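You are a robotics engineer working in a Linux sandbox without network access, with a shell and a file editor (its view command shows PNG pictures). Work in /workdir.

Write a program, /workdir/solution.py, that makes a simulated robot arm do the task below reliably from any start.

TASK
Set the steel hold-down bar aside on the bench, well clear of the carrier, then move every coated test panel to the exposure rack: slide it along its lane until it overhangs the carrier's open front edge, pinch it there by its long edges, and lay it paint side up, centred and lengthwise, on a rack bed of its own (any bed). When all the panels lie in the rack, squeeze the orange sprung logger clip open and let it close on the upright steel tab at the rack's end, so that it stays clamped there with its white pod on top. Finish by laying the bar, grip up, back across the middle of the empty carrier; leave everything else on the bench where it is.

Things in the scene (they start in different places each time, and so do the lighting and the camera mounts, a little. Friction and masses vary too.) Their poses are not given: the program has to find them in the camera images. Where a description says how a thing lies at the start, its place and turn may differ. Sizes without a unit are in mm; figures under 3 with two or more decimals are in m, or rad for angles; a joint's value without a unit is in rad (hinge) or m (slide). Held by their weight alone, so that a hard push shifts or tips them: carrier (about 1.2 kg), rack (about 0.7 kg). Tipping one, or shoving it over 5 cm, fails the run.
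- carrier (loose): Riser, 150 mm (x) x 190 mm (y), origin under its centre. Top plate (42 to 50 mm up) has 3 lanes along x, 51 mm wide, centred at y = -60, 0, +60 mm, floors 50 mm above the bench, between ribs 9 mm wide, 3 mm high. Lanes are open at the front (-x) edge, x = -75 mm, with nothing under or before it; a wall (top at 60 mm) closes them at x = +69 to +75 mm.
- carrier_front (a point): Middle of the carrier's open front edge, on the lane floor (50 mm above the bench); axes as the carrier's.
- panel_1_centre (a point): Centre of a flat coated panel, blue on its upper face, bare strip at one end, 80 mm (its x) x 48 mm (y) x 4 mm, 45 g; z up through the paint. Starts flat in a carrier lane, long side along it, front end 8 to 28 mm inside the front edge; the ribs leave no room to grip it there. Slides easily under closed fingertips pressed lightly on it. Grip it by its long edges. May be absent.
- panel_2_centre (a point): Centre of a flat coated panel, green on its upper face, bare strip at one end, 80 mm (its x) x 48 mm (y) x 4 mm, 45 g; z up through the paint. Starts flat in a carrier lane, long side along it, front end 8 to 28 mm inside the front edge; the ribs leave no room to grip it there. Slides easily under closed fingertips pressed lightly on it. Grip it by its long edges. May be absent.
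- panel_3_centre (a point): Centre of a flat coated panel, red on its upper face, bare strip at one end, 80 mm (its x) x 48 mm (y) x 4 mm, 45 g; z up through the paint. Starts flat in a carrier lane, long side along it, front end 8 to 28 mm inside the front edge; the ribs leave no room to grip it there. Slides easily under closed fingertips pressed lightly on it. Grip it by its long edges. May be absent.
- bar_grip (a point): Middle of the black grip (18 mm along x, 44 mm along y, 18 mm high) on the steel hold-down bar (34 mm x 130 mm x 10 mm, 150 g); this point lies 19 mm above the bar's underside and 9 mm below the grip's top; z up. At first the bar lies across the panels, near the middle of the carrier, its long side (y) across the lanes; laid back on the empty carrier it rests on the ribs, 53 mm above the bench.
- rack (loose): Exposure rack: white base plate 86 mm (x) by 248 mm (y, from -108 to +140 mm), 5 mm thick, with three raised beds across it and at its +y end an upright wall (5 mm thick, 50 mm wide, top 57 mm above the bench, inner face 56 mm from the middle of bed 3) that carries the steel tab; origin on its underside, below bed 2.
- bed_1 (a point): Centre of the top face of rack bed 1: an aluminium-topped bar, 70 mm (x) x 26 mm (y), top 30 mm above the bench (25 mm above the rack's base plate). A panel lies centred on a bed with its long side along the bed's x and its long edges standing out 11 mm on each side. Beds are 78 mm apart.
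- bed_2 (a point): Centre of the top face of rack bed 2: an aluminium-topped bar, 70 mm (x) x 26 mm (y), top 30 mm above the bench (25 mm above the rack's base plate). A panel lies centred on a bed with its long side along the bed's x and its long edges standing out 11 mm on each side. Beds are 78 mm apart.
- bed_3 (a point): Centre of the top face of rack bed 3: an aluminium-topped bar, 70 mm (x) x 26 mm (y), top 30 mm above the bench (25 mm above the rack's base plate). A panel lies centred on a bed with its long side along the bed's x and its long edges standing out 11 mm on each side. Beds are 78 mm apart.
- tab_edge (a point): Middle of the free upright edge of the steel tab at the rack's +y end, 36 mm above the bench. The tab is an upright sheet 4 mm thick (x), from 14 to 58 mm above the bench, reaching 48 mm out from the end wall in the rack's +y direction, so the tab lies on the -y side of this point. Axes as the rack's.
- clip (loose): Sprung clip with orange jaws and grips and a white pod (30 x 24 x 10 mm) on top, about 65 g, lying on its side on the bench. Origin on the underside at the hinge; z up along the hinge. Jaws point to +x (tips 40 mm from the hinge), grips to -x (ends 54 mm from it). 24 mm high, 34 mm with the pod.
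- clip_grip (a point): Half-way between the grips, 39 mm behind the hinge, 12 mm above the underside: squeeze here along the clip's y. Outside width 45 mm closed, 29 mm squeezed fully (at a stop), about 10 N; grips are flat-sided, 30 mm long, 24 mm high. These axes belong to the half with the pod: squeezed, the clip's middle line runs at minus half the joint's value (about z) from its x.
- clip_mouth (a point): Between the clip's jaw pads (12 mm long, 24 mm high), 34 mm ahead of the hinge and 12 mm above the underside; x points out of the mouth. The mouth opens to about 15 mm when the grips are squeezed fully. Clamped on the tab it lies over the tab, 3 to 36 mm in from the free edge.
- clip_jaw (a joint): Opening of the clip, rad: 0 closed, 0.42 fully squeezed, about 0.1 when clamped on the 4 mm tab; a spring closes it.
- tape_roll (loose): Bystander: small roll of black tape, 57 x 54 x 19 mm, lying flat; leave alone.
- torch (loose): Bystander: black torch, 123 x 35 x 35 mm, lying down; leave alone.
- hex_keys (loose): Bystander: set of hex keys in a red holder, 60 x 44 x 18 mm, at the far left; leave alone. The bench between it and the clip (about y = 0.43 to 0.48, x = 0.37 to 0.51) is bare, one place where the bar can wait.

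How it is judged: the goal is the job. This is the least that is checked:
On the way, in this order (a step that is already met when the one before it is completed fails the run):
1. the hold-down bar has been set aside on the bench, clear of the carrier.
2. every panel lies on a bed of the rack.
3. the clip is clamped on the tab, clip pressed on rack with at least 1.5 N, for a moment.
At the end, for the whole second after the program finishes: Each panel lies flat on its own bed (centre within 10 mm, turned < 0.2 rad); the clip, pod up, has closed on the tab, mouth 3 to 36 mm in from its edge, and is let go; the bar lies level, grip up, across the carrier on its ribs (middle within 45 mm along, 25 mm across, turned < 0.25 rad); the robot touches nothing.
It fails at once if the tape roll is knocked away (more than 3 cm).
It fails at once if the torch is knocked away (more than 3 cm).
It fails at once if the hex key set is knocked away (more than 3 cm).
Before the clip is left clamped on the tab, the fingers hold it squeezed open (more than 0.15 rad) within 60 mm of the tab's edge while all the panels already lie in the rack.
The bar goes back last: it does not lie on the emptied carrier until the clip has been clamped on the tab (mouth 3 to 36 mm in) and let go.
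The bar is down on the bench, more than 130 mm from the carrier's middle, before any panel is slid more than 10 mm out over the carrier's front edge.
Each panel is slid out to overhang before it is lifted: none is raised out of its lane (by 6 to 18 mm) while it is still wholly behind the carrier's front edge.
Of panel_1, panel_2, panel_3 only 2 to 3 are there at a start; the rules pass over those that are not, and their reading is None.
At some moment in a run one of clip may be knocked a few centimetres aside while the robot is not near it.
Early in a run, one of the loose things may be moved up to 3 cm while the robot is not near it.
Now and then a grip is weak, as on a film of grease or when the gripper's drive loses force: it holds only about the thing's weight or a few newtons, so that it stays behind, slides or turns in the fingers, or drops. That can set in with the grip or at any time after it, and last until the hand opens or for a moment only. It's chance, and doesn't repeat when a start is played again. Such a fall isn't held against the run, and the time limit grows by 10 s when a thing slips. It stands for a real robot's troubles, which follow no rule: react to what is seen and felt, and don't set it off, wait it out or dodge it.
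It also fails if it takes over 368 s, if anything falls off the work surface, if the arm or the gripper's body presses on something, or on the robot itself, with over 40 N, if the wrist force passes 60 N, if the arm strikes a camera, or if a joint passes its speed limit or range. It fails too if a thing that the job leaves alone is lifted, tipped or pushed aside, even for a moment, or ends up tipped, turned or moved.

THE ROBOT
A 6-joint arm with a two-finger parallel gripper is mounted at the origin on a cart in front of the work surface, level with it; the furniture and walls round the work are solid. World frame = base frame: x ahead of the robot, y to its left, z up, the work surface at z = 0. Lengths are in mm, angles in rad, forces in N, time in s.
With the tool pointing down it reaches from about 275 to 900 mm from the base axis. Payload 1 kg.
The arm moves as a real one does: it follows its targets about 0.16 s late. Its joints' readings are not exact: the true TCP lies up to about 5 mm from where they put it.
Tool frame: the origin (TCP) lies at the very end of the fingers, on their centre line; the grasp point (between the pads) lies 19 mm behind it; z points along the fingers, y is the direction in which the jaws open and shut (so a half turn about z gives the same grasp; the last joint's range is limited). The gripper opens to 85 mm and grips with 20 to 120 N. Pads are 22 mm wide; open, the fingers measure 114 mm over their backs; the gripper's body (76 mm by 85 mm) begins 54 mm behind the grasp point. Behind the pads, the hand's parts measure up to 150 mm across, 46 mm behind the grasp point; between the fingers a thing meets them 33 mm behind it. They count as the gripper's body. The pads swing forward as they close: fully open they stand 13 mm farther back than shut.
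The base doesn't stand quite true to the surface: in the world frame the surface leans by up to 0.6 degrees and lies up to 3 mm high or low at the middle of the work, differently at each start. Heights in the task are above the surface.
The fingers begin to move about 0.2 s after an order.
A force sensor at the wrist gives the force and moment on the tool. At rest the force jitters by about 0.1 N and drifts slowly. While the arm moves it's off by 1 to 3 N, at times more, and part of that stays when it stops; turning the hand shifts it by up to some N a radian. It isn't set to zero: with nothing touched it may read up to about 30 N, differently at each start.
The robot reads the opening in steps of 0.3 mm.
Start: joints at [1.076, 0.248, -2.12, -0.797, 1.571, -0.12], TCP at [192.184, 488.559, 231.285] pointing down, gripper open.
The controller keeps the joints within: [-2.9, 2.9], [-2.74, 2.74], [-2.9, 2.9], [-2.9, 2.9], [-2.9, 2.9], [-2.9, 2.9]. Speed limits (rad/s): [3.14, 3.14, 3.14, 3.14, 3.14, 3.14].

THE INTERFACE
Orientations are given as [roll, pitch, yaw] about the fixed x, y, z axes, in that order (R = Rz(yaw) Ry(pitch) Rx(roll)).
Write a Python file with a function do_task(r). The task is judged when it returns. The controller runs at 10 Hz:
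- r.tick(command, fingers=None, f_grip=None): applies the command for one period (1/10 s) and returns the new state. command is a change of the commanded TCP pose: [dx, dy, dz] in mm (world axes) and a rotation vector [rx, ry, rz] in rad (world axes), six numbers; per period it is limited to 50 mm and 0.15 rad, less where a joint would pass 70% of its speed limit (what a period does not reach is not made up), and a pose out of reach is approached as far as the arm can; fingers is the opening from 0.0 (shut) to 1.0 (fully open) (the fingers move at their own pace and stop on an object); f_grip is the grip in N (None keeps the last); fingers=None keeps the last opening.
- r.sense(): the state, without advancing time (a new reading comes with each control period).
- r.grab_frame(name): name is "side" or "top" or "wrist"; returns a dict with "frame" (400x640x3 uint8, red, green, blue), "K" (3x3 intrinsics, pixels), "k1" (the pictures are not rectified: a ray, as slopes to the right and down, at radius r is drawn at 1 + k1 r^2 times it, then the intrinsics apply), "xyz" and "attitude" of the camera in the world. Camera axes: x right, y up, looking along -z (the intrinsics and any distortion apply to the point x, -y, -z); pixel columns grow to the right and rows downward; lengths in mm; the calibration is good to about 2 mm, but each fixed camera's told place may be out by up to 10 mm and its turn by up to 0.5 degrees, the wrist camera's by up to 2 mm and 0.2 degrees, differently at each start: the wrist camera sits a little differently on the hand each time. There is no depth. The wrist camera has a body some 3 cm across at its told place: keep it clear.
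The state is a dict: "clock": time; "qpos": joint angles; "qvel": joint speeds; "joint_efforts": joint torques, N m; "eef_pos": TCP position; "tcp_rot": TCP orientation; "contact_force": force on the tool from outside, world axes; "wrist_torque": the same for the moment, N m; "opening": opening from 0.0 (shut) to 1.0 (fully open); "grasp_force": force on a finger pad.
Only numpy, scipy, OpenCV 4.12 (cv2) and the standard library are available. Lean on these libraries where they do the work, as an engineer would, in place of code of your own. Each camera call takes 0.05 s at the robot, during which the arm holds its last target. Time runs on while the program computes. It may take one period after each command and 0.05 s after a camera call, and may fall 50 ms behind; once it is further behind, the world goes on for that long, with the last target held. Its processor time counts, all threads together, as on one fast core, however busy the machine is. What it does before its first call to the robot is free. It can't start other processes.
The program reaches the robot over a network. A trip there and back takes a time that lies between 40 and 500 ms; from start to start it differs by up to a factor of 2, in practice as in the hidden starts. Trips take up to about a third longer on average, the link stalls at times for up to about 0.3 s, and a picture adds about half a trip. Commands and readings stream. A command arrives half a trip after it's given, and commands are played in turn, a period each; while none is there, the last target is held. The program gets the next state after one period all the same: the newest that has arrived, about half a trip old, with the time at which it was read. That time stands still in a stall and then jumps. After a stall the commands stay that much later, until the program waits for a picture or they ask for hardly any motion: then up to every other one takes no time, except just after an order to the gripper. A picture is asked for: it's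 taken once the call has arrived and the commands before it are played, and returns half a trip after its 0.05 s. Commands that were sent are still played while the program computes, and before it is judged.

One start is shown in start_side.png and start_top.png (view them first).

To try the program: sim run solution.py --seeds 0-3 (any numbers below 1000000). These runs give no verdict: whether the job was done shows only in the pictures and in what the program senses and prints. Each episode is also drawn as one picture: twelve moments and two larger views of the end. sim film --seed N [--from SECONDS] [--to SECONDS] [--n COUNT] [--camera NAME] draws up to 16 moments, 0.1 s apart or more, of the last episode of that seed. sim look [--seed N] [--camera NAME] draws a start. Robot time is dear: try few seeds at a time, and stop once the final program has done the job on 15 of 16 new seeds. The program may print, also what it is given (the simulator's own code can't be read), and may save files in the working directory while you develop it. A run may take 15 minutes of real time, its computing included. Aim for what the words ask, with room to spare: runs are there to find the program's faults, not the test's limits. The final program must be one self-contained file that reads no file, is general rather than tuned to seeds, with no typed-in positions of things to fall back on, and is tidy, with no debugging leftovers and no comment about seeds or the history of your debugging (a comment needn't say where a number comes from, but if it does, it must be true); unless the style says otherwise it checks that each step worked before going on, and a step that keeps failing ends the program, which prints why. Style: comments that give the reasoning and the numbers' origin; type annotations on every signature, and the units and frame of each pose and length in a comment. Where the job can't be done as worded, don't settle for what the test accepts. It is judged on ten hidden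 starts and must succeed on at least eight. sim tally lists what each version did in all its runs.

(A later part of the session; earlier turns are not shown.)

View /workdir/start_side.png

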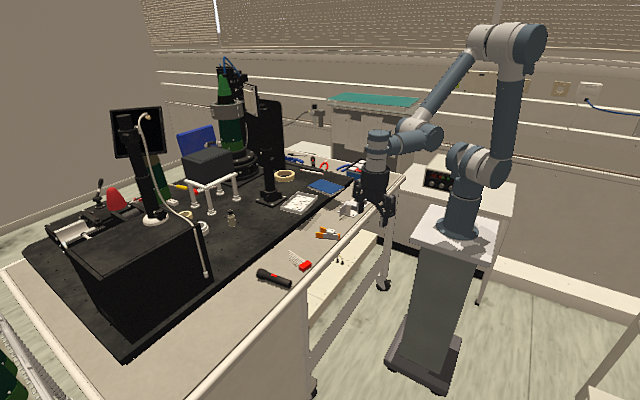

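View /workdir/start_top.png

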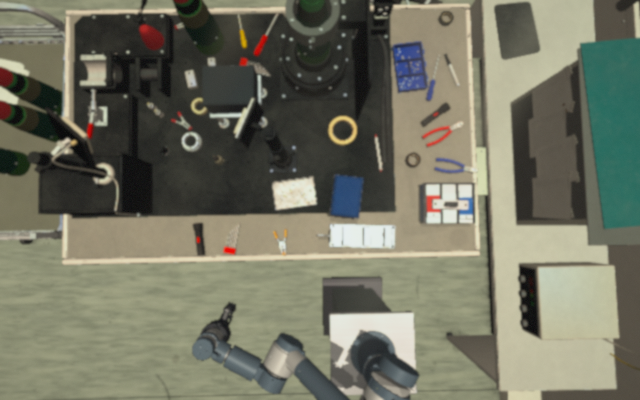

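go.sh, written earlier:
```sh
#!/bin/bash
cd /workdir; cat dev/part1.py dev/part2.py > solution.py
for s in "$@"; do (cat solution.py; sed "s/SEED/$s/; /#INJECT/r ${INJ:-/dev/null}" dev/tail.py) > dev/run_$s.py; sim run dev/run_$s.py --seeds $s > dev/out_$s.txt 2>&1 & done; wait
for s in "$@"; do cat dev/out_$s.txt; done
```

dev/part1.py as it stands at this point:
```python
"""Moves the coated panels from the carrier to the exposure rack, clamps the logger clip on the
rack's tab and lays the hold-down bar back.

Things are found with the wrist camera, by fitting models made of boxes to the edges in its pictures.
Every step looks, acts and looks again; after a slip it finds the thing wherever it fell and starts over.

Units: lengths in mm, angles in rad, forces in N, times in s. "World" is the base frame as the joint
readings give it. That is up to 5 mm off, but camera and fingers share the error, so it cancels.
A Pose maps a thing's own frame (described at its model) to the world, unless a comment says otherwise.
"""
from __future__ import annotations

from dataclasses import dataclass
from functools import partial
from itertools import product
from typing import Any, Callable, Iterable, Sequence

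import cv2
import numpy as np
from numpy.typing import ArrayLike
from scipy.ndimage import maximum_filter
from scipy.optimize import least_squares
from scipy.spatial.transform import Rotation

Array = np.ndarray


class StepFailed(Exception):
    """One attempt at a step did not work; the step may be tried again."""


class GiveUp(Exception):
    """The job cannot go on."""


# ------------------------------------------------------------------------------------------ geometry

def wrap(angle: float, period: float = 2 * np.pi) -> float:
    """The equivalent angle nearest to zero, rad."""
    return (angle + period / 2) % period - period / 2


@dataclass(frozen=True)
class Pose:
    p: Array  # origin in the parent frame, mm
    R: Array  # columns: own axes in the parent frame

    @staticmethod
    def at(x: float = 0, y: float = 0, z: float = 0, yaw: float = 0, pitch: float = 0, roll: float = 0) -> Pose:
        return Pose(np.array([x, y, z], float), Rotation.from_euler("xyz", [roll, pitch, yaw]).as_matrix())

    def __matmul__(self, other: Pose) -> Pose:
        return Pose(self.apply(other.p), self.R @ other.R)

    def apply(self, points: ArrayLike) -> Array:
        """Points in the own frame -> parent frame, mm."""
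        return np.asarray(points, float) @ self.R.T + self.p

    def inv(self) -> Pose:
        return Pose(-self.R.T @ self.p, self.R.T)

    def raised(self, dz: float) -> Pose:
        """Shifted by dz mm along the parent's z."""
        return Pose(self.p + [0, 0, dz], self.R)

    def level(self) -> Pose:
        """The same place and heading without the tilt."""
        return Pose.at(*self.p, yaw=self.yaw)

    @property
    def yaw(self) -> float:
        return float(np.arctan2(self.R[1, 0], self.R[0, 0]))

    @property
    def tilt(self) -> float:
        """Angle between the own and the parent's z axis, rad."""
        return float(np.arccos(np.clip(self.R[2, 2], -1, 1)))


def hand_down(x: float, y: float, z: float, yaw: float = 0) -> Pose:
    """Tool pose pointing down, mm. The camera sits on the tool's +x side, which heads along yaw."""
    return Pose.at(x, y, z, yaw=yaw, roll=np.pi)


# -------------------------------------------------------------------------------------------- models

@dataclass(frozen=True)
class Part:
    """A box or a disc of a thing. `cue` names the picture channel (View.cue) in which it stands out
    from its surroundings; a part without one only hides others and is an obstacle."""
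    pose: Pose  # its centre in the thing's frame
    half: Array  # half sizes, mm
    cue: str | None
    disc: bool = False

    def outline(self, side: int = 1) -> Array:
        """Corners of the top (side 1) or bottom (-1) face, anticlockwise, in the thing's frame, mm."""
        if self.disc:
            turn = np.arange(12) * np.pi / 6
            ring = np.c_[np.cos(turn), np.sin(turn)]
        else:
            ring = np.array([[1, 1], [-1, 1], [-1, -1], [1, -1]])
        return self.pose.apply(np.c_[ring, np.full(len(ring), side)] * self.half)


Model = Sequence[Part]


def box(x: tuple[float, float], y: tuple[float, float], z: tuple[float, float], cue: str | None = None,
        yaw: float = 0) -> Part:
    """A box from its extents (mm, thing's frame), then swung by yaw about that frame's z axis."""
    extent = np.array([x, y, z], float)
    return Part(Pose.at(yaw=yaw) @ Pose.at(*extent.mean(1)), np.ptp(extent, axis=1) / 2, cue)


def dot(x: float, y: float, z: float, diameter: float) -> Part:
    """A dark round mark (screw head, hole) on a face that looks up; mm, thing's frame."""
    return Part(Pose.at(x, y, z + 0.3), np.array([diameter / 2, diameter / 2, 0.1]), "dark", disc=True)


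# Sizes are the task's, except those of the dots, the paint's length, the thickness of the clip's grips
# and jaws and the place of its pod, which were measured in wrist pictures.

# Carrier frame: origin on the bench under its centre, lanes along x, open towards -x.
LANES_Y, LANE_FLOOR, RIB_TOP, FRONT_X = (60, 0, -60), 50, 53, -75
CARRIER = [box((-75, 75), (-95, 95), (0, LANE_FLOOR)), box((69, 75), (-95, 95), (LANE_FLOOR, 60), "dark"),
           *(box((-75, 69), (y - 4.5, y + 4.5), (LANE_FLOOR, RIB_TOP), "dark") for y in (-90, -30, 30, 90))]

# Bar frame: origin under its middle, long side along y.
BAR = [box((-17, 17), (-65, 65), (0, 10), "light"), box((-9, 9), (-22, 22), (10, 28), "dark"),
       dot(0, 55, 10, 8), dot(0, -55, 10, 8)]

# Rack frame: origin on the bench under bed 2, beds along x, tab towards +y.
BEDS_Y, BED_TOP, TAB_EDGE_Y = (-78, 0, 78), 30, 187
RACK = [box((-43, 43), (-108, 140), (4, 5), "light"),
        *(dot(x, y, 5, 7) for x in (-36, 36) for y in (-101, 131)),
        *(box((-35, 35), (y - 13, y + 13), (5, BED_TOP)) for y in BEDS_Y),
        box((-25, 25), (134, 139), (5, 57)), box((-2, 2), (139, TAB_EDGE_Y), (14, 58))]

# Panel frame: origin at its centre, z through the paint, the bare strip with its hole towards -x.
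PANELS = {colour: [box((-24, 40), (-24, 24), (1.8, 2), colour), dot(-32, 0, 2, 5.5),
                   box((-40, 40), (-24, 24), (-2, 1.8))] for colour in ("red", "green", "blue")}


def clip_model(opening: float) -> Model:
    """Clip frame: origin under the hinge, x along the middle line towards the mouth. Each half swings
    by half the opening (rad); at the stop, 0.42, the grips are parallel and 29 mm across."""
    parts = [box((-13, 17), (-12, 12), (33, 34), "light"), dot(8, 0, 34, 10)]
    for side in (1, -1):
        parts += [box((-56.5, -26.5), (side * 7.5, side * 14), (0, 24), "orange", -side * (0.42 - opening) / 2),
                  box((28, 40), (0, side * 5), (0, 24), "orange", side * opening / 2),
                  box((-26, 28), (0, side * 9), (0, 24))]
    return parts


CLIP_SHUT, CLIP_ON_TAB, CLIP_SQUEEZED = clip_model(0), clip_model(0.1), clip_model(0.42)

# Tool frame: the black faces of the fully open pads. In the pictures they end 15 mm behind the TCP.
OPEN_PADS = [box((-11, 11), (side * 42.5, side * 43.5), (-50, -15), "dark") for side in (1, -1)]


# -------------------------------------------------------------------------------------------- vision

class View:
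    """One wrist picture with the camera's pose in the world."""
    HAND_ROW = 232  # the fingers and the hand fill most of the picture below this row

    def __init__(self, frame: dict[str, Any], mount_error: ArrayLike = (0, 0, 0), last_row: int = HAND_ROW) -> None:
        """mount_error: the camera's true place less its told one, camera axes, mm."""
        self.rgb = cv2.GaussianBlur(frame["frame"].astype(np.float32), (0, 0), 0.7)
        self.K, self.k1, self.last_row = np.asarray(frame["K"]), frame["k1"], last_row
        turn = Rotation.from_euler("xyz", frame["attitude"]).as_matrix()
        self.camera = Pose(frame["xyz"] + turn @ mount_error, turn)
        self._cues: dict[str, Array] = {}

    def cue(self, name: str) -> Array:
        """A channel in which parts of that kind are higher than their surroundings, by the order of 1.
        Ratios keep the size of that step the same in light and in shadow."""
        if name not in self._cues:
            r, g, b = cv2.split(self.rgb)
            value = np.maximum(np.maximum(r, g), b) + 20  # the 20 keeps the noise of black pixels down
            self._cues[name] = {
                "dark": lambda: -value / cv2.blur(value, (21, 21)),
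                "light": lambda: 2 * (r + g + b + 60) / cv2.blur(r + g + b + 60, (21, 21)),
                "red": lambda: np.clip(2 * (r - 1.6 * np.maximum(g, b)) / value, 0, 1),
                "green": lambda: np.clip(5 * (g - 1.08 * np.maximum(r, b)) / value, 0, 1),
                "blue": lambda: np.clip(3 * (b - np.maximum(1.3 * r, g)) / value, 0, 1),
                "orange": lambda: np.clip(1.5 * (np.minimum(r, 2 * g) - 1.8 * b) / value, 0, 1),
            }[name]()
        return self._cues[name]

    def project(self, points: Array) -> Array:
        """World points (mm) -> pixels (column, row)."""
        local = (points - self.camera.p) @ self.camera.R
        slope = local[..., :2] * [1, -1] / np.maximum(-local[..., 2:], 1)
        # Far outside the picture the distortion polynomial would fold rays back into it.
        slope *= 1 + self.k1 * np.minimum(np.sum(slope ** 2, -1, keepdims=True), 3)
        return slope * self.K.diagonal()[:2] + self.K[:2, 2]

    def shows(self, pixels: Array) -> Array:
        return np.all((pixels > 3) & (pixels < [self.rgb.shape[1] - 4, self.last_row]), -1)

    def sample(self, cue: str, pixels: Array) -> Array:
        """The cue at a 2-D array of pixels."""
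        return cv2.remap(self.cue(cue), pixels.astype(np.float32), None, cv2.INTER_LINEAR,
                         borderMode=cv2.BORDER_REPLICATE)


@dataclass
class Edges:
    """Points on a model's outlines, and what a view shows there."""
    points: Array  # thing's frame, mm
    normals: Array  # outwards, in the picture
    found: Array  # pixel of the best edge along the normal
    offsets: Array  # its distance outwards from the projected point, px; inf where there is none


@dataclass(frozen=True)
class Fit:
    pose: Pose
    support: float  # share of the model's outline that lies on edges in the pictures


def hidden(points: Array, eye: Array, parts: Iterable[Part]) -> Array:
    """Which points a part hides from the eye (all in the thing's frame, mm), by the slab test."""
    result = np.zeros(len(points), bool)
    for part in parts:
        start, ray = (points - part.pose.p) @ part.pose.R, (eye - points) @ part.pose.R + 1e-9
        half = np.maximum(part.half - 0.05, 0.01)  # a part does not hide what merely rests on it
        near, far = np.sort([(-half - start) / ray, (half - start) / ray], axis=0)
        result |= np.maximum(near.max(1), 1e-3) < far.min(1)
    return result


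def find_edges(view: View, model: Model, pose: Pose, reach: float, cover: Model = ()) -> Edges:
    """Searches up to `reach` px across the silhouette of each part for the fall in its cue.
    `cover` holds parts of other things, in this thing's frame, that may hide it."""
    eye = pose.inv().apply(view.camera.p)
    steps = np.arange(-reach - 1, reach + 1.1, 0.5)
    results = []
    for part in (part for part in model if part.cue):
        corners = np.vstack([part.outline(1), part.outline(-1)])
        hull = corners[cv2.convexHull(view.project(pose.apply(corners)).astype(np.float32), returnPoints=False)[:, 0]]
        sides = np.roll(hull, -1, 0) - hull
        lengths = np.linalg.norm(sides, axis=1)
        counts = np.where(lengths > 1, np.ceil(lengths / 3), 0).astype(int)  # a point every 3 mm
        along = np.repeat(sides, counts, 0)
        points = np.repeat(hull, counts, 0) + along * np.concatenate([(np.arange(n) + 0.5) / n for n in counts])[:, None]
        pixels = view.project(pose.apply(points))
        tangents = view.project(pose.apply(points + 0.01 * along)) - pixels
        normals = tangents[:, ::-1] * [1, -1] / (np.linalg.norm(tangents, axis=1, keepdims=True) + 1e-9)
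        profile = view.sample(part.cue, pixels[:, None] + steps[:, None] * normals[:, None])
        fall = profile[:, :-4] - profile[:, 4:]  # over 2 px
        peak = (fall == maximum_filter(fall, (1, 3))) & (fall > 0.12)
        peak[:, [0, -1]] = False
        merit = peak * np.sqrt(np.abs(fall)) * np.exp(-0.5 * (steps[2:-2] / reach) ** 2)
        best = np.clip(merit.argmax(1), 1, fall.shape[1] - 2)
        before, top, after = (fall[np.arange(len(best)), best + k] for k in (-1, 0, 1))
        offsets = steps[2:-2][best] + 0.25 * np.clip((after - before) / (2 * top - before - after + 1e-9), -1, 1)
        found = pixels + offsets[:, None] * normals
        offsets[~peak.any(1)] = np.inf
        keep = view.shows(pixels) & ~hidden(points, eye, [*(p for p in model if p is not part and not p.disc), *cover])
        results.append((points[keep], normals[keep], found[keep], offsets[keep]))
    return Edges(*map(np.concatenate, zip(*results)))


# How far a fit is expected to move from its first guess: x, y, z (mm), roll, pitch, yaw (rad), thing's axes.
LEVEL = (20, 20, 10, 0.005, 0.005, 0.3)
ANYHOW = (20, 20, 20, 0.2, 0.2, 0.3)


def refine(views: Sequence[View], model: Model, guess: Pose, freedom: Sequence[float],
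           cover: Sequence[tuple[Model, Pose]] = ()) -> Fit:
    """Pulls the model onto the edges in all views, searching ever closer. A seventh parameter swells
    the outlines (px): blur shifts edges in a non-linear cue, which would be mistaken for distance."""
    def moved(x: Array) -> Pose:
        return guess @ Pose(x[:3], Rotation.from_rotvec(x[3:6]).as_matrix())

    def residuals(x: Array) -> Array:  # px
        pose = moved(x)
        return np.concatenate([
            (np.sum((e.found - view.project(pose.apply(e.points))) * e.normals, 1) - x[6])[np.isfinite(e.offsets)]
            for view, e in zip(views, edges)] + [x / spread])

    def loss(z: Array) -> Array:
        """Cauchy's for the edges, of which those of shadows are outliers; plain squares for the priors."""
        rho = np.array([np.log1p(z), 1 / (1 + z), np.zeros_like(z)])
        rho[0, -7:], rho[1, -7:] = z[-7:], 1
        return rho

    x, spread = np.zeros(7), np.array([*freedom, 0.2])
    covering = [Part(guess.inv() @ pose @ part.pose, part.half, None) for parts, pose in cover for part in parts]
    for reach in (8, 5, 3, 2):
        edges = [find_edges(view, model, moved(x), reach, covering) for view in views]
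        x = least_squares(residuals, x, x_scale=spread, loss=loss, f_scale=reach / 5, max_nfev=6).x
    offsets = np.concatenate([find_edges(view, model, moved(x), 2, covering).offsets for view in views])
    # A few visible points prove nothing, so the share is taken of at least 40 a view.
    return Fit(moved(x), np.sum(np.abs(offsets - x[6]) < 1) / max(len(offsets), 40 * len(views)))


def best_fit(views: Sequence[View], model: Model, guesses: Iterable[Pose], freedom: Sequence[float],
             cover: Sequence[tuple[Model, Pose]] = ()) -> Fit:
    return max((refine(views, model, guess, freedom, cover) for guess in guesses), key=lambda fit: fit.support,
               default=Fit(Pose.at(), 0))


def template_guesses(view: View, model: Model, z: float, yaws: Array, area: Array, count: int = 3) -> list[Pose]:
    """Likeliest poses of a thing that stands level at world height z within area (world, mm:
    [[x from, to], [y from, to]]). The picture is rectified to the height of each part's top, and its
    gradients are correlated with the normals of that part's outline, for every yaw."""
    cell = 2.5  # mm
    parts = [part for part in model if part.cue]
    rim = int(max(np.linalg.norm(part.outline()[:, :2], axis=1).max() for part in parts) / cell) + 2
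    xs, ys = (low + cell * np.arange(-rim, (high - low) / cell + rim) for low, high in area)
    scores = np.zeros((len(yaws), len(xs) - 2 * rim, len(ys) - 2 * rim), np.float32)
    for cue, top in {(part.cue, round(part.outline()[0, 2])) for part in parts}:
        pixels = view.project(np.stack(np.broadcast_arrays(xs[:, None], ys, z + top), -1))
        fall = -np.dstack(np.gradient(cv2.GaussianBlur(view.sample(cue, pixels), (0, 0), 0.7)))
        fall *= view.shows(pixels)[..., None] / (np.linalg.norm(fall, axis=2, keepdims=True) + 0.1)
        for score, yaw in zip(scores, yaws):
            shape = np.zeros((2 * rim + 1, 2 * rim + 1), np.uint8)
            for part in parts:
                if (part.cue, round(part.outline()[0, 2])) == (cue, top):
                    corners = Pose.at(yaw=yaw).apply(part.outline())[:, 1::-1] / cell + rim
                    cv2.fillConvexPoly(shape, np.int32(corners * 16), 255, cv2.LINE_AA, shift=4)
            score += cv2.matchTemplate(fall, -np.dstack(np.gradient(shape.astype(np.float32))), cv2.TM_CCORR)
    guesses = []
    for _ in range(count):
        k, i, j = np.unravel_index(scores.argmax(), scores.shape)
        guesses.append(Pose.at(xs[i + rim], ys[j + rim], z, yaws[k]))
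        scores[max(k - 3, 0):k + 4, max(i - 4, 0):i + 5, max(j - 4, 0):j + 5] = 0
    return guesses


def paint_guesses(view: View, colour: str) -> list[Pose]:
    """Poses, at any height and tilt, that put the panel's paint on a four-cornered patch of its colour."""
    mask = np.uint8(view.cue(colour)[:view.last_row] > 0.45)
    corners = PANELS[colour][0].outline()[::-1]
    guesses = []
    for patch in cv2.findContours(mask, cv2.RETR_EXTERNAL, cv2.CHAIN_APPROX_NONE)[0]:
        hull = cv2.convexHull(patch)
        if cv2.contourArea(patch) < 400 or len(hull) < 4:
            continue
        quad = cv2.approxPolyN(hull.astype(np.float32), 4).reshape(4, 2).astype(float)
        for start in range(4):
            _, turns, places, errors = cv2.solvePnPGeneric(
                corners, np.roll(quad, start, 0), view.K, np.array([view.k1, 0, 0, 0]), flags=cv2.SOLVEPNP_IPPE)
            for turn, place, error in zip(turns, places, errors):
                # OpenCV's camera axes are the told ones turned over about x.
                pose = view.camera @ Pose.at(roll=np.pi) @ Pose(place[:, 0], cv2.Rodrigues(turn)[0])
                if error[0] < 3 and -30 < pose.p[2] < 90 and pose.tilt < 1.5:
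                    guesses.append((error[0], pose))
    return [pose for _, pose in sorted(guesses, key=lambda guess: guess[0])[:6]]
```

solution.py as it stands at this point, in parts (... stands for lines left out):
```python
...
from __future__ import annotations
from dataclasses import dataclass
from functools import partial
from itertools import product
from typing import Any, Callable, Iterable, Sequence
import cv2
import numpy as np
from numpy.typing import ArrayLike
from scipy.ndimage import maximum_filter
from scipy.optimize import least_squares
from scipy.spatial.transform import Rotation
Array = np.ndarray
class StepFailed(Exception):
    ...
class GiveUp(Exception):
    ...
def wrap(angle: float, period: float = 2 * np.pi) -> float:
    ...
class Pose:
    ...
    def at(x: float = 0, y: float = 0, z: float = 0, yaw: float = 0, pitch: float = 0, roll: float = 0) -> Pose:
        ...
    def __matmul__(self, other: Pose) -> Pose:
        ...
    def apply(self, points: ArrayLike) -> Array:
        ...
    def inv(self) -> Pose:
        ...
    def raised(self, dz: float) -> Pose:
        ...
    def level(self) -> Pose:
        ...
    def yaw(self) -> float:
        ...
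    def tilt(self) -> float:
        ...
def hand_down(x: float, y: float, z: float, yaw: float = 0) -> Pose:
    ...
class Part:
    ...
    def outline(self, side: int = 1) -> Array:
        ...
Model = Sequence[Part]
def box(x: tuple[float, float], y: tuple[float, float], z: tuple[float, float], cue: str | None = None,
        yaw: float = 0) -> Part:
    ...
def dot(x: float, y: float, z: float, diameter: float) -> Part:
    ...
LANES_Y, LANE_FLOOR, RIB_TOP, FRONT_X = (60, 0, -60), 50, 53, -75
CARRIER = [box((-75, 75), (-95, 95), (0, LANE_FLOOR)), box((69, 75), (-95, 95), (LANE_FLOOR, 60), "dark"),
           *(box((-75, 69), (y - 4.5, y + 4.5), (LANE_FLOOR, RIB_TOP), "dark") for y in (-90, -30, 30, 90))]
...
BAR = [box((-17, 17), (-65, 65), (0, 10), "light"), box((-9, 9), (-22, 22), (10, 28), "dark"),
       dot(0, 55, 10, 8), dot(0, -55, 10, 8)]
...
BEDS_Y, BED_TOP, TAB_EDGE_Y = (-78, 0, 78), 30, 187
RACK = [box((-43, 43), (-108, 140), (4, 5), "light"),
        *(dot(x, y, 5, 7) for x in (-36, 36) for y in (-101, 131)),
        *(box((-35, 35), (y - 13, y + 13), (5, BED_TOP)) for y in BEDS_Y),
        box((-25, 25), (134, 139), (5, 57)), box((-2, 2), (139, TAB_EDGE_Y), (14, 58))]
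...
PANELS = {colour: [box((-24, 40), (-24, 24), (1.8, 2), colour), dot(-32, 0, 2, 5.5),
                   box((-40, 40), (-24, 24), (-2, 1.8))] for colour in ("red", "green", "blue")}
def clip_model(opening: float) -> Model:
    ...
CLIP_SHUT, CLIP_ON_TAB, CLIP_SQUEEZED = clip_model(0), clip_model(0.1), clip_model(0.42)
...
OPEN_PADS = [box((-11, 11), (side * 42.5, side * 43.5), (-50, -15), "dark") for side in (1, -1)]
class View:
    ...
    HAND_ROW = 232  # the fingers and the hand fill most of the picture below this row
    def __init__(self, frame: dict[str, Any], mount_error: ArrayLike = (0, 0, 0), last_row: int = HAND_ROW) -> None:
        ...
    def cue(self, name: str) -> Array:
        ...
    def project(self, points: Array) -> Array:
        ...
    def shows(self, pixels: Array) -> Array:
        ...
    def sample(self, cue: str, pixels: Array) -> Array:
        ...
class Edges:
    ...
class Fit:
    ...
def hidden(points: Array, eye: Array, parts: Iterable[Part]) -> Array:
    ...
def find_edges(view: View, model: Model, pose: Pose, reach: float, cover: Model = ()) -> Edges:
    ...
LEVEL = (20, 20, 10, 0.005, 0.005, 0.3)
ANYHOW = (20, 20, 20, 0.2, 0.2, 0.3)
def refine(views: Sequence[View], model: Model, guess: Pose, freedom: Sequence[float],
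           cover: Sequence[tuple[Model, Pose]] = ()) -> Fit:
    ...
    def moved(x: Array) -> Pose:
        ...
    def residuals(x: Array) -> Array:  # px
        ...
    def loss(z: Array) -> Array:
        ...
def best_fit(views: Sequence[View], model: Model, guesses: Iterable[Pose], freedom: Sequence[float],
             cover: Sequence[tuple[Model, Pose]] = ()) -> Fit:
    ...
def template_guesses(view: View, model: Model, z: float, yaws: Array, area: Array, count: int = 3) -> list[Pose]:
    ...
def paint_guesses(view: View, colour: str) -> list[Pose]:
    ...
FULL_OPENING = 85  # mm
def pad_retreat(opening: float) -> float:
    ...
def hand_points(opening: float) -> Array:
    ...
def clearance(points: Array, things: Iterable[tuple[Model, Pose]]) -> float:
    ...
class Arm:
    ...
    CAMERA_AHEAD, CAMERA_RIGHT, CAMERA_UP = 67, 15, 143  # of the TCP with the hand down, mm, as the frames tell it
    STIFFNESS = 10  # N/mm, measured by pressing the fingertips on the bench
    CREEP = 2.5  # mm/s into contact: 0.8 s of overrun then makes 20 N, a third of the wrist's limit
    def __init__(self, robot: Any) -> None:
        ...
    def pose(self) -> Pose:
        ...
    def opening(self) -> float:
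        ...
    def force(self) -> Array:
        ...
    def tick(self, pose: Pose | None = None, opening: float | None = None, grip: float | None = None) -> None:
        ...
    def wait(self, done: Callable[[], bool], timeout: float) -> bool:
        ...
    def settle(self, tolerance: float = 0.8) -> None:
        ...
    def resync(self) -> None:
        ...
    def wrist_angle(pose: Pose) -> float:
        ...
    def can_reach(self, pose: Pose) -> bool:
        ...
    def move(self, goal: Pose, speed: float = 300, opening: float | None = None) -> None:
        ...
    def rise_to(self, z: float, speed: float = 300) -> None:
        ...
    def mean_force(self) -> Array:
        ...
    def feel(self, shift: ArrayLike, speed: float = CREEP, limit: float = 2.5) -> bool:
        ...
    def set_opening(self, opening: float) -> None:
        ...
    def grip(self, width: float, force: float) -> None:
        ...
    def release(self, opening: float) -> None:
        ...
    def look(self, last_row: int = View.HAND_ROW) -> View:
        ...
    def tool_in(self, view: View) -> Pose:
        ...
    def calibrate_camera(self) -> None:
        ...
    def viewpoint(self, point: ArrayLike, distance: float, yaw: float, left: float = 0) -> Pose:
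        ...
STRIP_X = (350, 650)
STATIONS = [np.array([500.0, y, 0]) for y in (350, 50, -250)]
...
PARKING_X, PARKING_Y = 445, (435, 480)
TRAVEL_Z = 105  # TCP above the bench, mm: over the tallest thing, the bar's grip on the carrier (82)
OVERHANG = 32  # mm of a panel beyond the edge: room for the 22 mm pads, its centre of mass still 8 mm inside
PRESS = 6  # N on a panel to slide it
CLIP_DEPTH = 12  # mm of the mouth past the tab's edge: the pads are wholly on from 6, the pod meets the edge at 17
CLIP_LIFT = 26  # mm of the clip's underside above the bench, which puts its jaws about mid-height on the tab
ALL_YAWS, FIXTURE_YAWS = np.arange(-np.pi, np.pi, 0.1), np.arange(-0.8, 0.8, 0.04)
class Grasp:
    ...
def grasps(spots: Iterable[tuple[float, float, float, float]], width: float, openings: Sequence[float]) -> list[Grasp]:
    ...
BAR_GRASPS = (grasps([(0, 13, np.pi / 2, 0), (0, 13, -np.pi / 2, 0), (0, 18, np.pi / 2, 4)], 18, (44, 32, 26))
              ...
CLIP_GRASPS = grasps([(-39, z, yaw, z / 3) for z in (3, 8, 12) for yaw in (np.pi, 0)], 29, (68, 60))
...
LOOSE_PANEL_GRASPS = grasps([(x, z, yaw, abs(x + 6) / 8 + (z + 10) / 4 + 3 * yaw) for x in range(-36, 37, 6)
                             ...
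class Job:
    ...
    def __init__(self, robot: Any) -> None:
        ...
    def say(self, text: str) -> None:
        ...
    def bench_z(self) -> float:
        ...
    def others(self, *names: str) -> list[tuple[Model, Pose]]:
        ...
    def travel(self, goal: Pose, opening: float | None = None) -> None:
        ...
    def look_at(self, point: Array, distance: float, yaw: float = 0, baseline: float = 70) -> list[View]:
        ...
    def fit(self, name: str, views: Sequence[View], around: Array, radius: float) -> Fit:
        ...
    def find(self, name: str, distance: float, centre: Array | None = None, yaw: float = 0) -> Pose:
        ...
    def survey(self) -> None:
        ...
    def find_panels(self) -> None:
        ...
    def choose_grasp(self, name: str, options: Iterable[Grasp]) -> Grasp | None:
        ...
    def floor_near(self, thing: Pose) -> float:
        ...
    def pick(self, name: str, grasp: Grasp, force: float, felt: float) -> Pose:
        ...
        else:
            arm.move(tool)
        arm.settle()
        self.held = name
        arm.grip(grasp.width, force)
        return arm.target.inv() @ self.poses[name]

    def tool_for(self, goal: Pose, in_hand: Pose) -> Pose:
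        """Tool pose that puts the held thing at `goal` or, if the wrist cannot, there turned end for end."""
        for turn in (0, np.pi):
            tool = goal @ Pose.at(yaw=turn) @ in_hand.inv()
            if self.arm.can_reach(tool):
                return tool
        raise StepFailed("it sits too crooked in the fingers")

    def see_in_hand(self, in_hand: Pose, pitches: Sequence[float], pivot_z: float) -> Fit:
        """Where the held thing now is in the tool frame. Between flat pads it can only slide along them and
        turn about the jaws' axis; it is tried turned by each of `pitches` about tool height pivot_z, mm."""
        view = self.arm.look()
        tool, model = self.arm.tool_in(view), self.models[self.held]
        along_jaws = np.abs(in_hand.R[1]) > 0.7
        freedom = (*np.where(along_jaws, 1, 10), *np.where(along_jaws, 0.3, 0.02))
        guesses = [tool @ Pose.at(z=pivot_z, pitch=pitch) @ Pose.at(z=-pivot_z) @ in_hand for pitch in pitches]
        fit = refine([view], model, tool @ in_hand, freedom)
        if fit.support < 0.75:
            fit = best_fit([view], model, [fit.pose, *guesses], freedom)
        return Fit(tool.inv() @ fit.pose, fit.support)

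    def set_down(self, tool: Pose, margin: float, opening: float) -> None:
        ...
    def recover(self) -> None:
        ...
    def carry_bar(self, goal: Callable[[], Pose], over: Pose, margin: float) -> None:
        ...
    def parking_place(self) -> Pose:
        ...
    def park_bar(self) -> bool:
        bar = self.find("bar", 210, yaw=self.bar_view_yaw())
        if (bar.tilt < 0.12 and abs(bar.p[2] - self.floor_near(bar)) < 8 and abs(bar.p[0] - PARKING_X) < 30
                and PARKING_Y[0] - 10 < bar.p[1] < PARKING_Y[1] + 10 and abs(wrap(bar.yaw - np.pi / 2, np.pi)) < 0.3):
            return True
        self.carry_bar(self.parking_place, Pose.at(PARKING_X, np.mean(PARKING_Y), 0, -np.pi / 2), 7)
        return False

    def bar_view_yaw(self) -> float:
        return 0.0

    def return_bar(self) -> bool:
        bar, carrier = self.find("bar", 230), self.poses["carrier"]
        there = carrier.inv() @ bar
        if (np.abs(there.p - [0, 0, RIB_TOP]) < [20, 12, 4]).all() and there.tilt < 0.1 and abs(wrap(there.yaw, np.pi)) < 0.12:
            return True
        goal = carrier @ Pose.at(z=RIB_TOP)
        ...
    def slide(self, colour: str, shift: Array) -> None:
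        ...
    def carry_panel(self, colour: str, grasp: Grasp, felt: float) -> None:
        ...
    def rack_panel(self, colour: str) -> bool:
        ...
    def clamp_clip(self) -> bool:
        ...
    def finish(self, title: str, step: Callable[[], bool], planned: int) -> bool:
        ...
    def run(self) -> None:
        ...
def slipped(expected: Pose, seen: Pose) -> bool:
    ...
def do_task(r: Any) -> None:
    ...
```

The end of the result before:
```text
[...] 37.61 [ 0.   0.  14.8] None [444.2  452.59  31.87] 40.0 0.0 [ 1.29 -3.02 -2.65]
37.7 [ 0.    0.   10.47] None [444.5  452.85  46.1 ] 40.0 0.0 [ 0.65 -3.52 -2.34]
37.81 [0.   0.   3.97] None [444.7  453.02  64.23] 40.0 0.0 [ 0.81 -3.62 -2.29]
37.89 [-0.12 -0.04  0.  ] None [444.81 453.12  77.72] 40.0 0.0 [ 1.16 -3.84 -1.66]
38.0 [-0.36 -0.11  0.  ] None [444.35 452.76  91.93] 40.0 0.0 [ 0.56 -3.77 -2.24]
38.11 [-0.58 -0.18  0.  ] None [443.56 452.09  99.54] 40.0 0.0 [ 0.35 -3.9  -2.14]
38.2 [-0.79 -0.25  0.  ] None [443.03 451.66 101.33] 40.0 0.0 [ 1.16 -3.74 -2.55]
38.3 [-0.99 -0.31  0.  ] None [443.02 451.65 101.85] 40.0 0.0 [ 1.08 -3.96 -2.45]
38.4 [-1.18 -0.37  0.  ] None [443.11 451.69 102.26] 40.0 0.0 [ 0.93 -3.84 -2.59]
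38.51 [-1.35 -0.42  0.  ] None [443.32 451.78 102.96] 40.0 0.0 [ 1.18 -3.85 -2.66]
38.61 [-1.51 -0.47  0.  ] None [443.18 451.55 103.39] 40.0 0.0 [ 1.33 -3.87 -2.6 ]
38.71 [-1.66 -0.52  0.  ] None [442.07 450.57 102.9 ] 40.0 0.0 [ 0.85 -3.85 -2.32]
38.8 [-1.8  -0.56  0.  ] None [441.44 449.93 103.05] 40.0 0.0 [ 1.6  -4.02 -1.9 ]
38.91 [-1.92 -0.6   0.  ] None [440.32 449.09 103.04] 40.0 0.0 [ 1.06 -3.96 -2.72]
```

```bash
cd /workdir/dev; python3 - <<'E'
s=open('part1.py').read()
s=s.replace("corners = PANELS[colour][0].outline()[::-1]\n","corners = PANELS[colour][0].outline()[::-1] * [1, 1, 0]  # the planar solver wants them at z = 0\n")
s=s.replace("@ Pose(place[:, 0], cv2.Rodrigues(turn)[0])","@ Pose(place[:, 0], cv2.Rodrigues(turn)[0]) @ Pose.at(z=-2)")
open('part1.py','w').write(s)
s=open('part2.py').read()
a=s.index("    def tool_for");b=s.index("    def see_in_hand")
s=s[:a]+'''    def tool_for(self, goal: Pose, in_hand: Pose) -> Pose:
        """Tool pose that puts the held thing at `goal`. The bar goes whichever way round suits the wrist,
        a panel end for end only if it must, the clip never."""
        tools = [goal @ Pose.at(yaw=turn) @ in_hand.inv() for turn in (0, np.pi)[:1 if self.held == "clip" else 2]]
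        if self.held == "bar":
            tools.sort(key=lambda tool: abs(self.arm.wrist_angle(tool)))
        for tool in filter(self.arm.can_reach, tools):
            return tool
        raise StepFailed("it sits too crooked in the fingers")

'''+s[b:]
s=s.replace(", yaw=self.bar_view_yaw())",")").replace('''    def bar_view_yaw(self) -> float:
        return 0.0

''','')
open('part2.py','w').write(s)
E
./go.sh 1
```

```text
seed 1: ran (269.06 s, 42.23 s of it while the program computed)
  peaks (forces smoothed over 0.04 s; joint_speed as a share of its limit): {'wrist_N': 13.25, 'joint_speed': 0.38}
  printed:
       9.7 s     fit#3 rack [487.29 514.19  11.16] yaw 0.009 tilt 0.000 sup 0.35
       9.7 s     fit#3 rack [465.87 -42.29  -1.75] yaw 0.124 tilt 0.002 sup 0.92
       9.7 s     fit#3 rack [468.89 -81.09   1.17] yaw 0.125 tilt 0.001 sup 0.59
       9.7 s     fit#3 carrier [458.01 531.14   6.7 ] yaw 0.009 tilt 0.001 sup 0.18
       9.7 s     fit#3 carrier [461.27 249.35 -23.03] yaw 0.011 tilt 0.000 sup 0.15
       9.7 s     fit#3 carrier [ 509.92 -287.81   -2.23] yaw -0.004 tilt 0.005 sup 0.82
      14.8 s     fit#5 carrier [ 509.59 -287.93   -2.7 ] yaw -0.006 tilt 0.010 sup 0.82
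      14.8 s     fit#5 bar [ 500.15 -288.93   51.18] yaw -0.030 tilt 0.009 sup 0.89
      24.7 s  DBG bar in hand [ 0.57  0.95 -4.44] 0.010 0.86
      25.4 s  DBG park 365.0 564.0 [445.  464.5   0. ]
      38.0 s     fit#9 bar [446.1  465.09  -3.12] yaw 1.569 tilt 0.010 sup 0.81
      38.0 s  bar aside: done
      42.9 s     fit#11 rack [464.99 -41.99  -2.39] yaw 0.125 tilt 0.003 sup 0.94
      46.5 s     fit#13 carrier [ 509.4  -287.94   -2.65] yaw -0.006 tilt 0.012 sup 0.90
      50.5 s     fit#16 carrier [ 509.72 -287.9    -2.56] yaw -0.005 tilt 0.008 sup 0.90
      50.5 s     fit#16 red [ 490.43 -227.48   48.48] yaw 0.003 tilt 0.091 sup 0.85
      50.5 s  DBG red bed [   2.03 -265.18   19.  ] -0.122 0.089 carrier [-20.01  60.36  50.83] 0.008 0.083
      56.0 s  DBG touch dz 0.04
      59.8 s  DBG slide [7.1, 7.0, 7.1, 7.1, 6.0, 7.2, 7.4, 7.4, 7.2, 7.3, 7.1, 7.0, 6.7, 7.0, 7.1, 6.9, 6.6]
      64.2 s     fit#18 carrier [ 509.78 -287.93   -2.67] yaw -0.005 tilt 0.007 sup 0.91
      64.2 s     fit#18 red [ 444.99 -226.01   48.62] yaw 0.001 tilt 0.083 sup 0.90
      64.2 s  DBG red bed [ -42.88 -258.07   19.02] -0.124 0.085 carrier [-65.47  61.63  50.78] 0.005 0.090
      68.7 s  red panel onto the rack: it slipped out of the fingers
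      72.6 s     fit#20 carrier [ 509.68 -287.9    -2.63] yaw -0.005 tilt 0.012 sup 0.90
      72.6 s     fit#20 red [ 445.26 -226.07   49.05] yaw 0.009 tilt 0.065 sup 0.89
      72.6 s  DBG red bed [ -42.62 -258.16   19.45] -0.116 0.067 carrier [-65.34  61.55  50.86] 0.015 0.076
      77.7 s  DBG lifted [-0.07  0.41 -0.49] 0.029 0.96
      80.0 s  DBG over bed [-0.25  0.56 -3.01] 0.037 0.98
      90.1 s     fit#24 rack [465.7  -43.2   -4.32] yaw 0.125 tilt 0.003 sup 0.90
      90.1 s     fit#24 red [457.75  35.64  26.29] yaw 0.107 tilt 0.084 sup 0.76
      90.1 s  DBG red bed [ 1.88  1.28 -1.58] -0.018 0.082 carrier [-53.99 323.29  27.92] 0.112 0.082
      90.1 s  red panel onto the rack: done
      94.5 s     fit#26 carrier [ 509.39 -287.87   -2.62] yaw -0.006 tilt 0.015 sup 0.92
      94.5 s     fit#26 green [ 494.04 -288.     50.79] yaw -0.008 tilt 0.053 sup 0.91
      94.5 s  DBG green bed [  -2.43 -246.3    23.69] -0.133 0.054 carrier [-16.13  -0.17  53.17] -0.002 0.051
     100.0 s  DBG touch dz -0.00
     104.0 s  DBG slide [6.6, 6.8, 6.8, 6.8, 6.0, 7.2, 7.6, 7.0, 7.4, 7.1, 7.0, 7.0, 7.0, 6.6, 6.8, 6.5, 6.5, 6.2]
     108.4 s     fit#28 carrier [ 509.36 -287.84   -2.64] yaw -0.005 tilt 0.016 sup 0.90
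     108.4 s     fit#28 green [ 444.97 -286.39   49.77] yaw 0.002 tilt 0.071 sup 0.92
     108.4 s  DBG green bed [ -50.91 -238.6    22.58] -0.122 0.073 carrier [-65.23   1.24  51.37] 0.008 0.087
     113.5 s  DBG lifted [-0.29  0.48  0.32] 0.011 0.92
     115.7 s  DBG over bed [-0.41  0.53 -2.87] 0.000 1.00
     124.6 s     fit#32 rack [465.01 -41.97  -2.24] yaw 0.125 tilt 0.003 sup 0.88
     124.6 s     fit#32 green [466.99 -42.8   28.71] yaw 0.114 tilt 0.005 sup 0.94
     124.6 s  DBG green bed [ 1.77 -1.03 -1.04] -0.011 0.006 carrier [-44.15 244.89  30.  ] 0.119 0.017
     124.6 s  green panel onto the rack: done
     128.8 s     fit#34 carrier [ 509.12 -287.94   -2.55] yaw -0.006 tilt 0.015 sup 0.93
     128.8 s     fit#34 blue [ 488.92 -348.16   49.45] yaw -0.021 tilt 0.112 sup 0.90
     128.8 s  DBG blue bed [ -14.66 -228.72   19.96] -0.146 0.110 carrier [-20.65 -60.36  51.66] -0.015 0.100
     134.4 s  DBG touch dz -0.24
     138.1 s  DBG slide [6.2, 6.2, 6.3, 6.1, 5.7, 6.8, 7.0, 7.1, 6.6, 6.8, 6.7, 6.5, 6.5, 6.5, 6.2, 6.2]
     142.5 s     fit#36 carrier [ 509.12 -287.93   -2.56] yaw -0.006 tilt 0.014 sup 0.94
     142.5 s     fit#36 blue [ 444.09 -346.4    50.47] yaw 0.008 tilt 0.083 sup 0.90
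     142.5 s  DBG blue bed [ -58.91 -221.38   20.83] -0.117 0.085 carrier [-65.44 -58.83  52.09] 0.014 0.095
     147.6 s  DBG lifted [-0.34  0.2  -0.06] 0.004 0.94
     149.8 s  DBG over bed [-0.55  0.27 -3.06] 0.006 1.00
     157.1 s     fit#40 rack [464.52 -41.85  -1.68] yaw 0.125 tilt 0.006 sup 0.89
     157.1 s     fit#40 blue [ 476.24 -119.28   28.9 ] yaw 0.106 tilt 0.071 sup 0.94
     157.1 s  DBG blue bed [ 1.81 -0.25 -1.31] -0.019 0.071 carrier [-34.27 168.46  30.99] 0.111 0.070
     157.1 s  blue panel onto the rack: done
     161.5 s     fit#42 clip [394.67 197.    -1.1 ] yaw -3.084 tilt 0.013 sup 0.74
     161.5 s  DBG clip [394.67 197.    -1.1 ] -3.084 0.013 depth -60.9 -73.6 11.7
     168.6 s  clip onto the tab: the fingers closed to 25 mm instead of 29
     176.1 s     fit#44 clip [407.83 154.58  37.13] yaw 0.211 tilt 0.403 sup 0.12
     179.2 s     fit#45 clip [385.44  78.66  58.32] yaw -1.592 tilt 0.515 sup 0.38
     183.2 s     fit#46 clip [387.42 377.75  54.19] yaw -1.695 tilt 0.005 sup 0.34
     188.8 s     fit#47 clip [ 391.66 -217.48   47.19] yaw -1.661 tilt 0.336 sup 0.37
     188.8 s  clip onto the tab: cannot find the clip
     195.1 s     fit#49 clip [361.68 190.67 -17.05] yaw 1.454 tilt 0.330 sup 0.16
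     198.2 s     fit#50 clip [384.55  78.56  59.46] yaw -1.602 tilt 0.555 sup 0.35
     202.3 s     fit#51 clip [385.59 381.61  32.04] yaw -1.602 tilt 0.278 sup 0.35
     207.9 s     fit#52 clip [ 387.75 -221.24   60.26] yaw -1.751 tilt 0.055 sup 0.31
     207.9 s  clip onto the tab: cannot find the clip
     214.3 s     fit#54 clip [360.46 191.62 -18.88] yaw 1.461 tilt 0.370 sup 0.15
     217.5 s     fit#55 clip [399.54  77.57  48.22] yaw 1.419 tilt 0.125 sup 0.31
     221.8 s     fit#56 clip [388.28 380.58  40.82] yaw -1.628 tilt 0.293 sup 0.33
     227.5 s     fit#57 clip [ 394.44 -219.64   54.51] yaw -1.672 tilt 0.392 sup 0.43
     227.5 s  clip onto the tab: cannot find the clip
     233.9 s     fit#59 clip [365.   188.92 -14.14] yaw 1.530 tilt 0.241 sup 0.14
     237.0 s     fit#60 clip [398.46  77.07  45.95] yaw 1.437 tilt 0.154 sup 0.30
     241.1 s     fit#61 clip [384.96 377.82  57.98] yaw -1.602 tilt 0.542 sup 0.33
     246.7 s     fit#62 clip [ 386.33 -223.06   68.28] yaw -1.731 tilt 0.251 sup 0.32
     246.7 s  clip onto the tab: cannot find the clip
     253.0 s     fit#64 clip [363.97 189.81 -14.1 ] yaw 1.495 tilt 0.284 sup 0.13
     256.1 s     fit#65 clip [389.63  78.9   63.17] yaw -1.576 tilt 0.437 sup 0.37
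     260.2 s     fit#66 clip [382.2  385.21  17.09] yaw -1.583 tilt 0.239 sup 0.34
     265.8 s     fit#67 clip [ 390.71 -219.68   52.41] yaw -1.675 tilt 0.155 sup 0.38
     265.8 s  clip onto the tab: cannot find the clip
     265.8 s  giving up: clip onto the tab: it keeps failing
seed 1 drawn, picture: /workdir/pics/film_8_1.png
1 run
```

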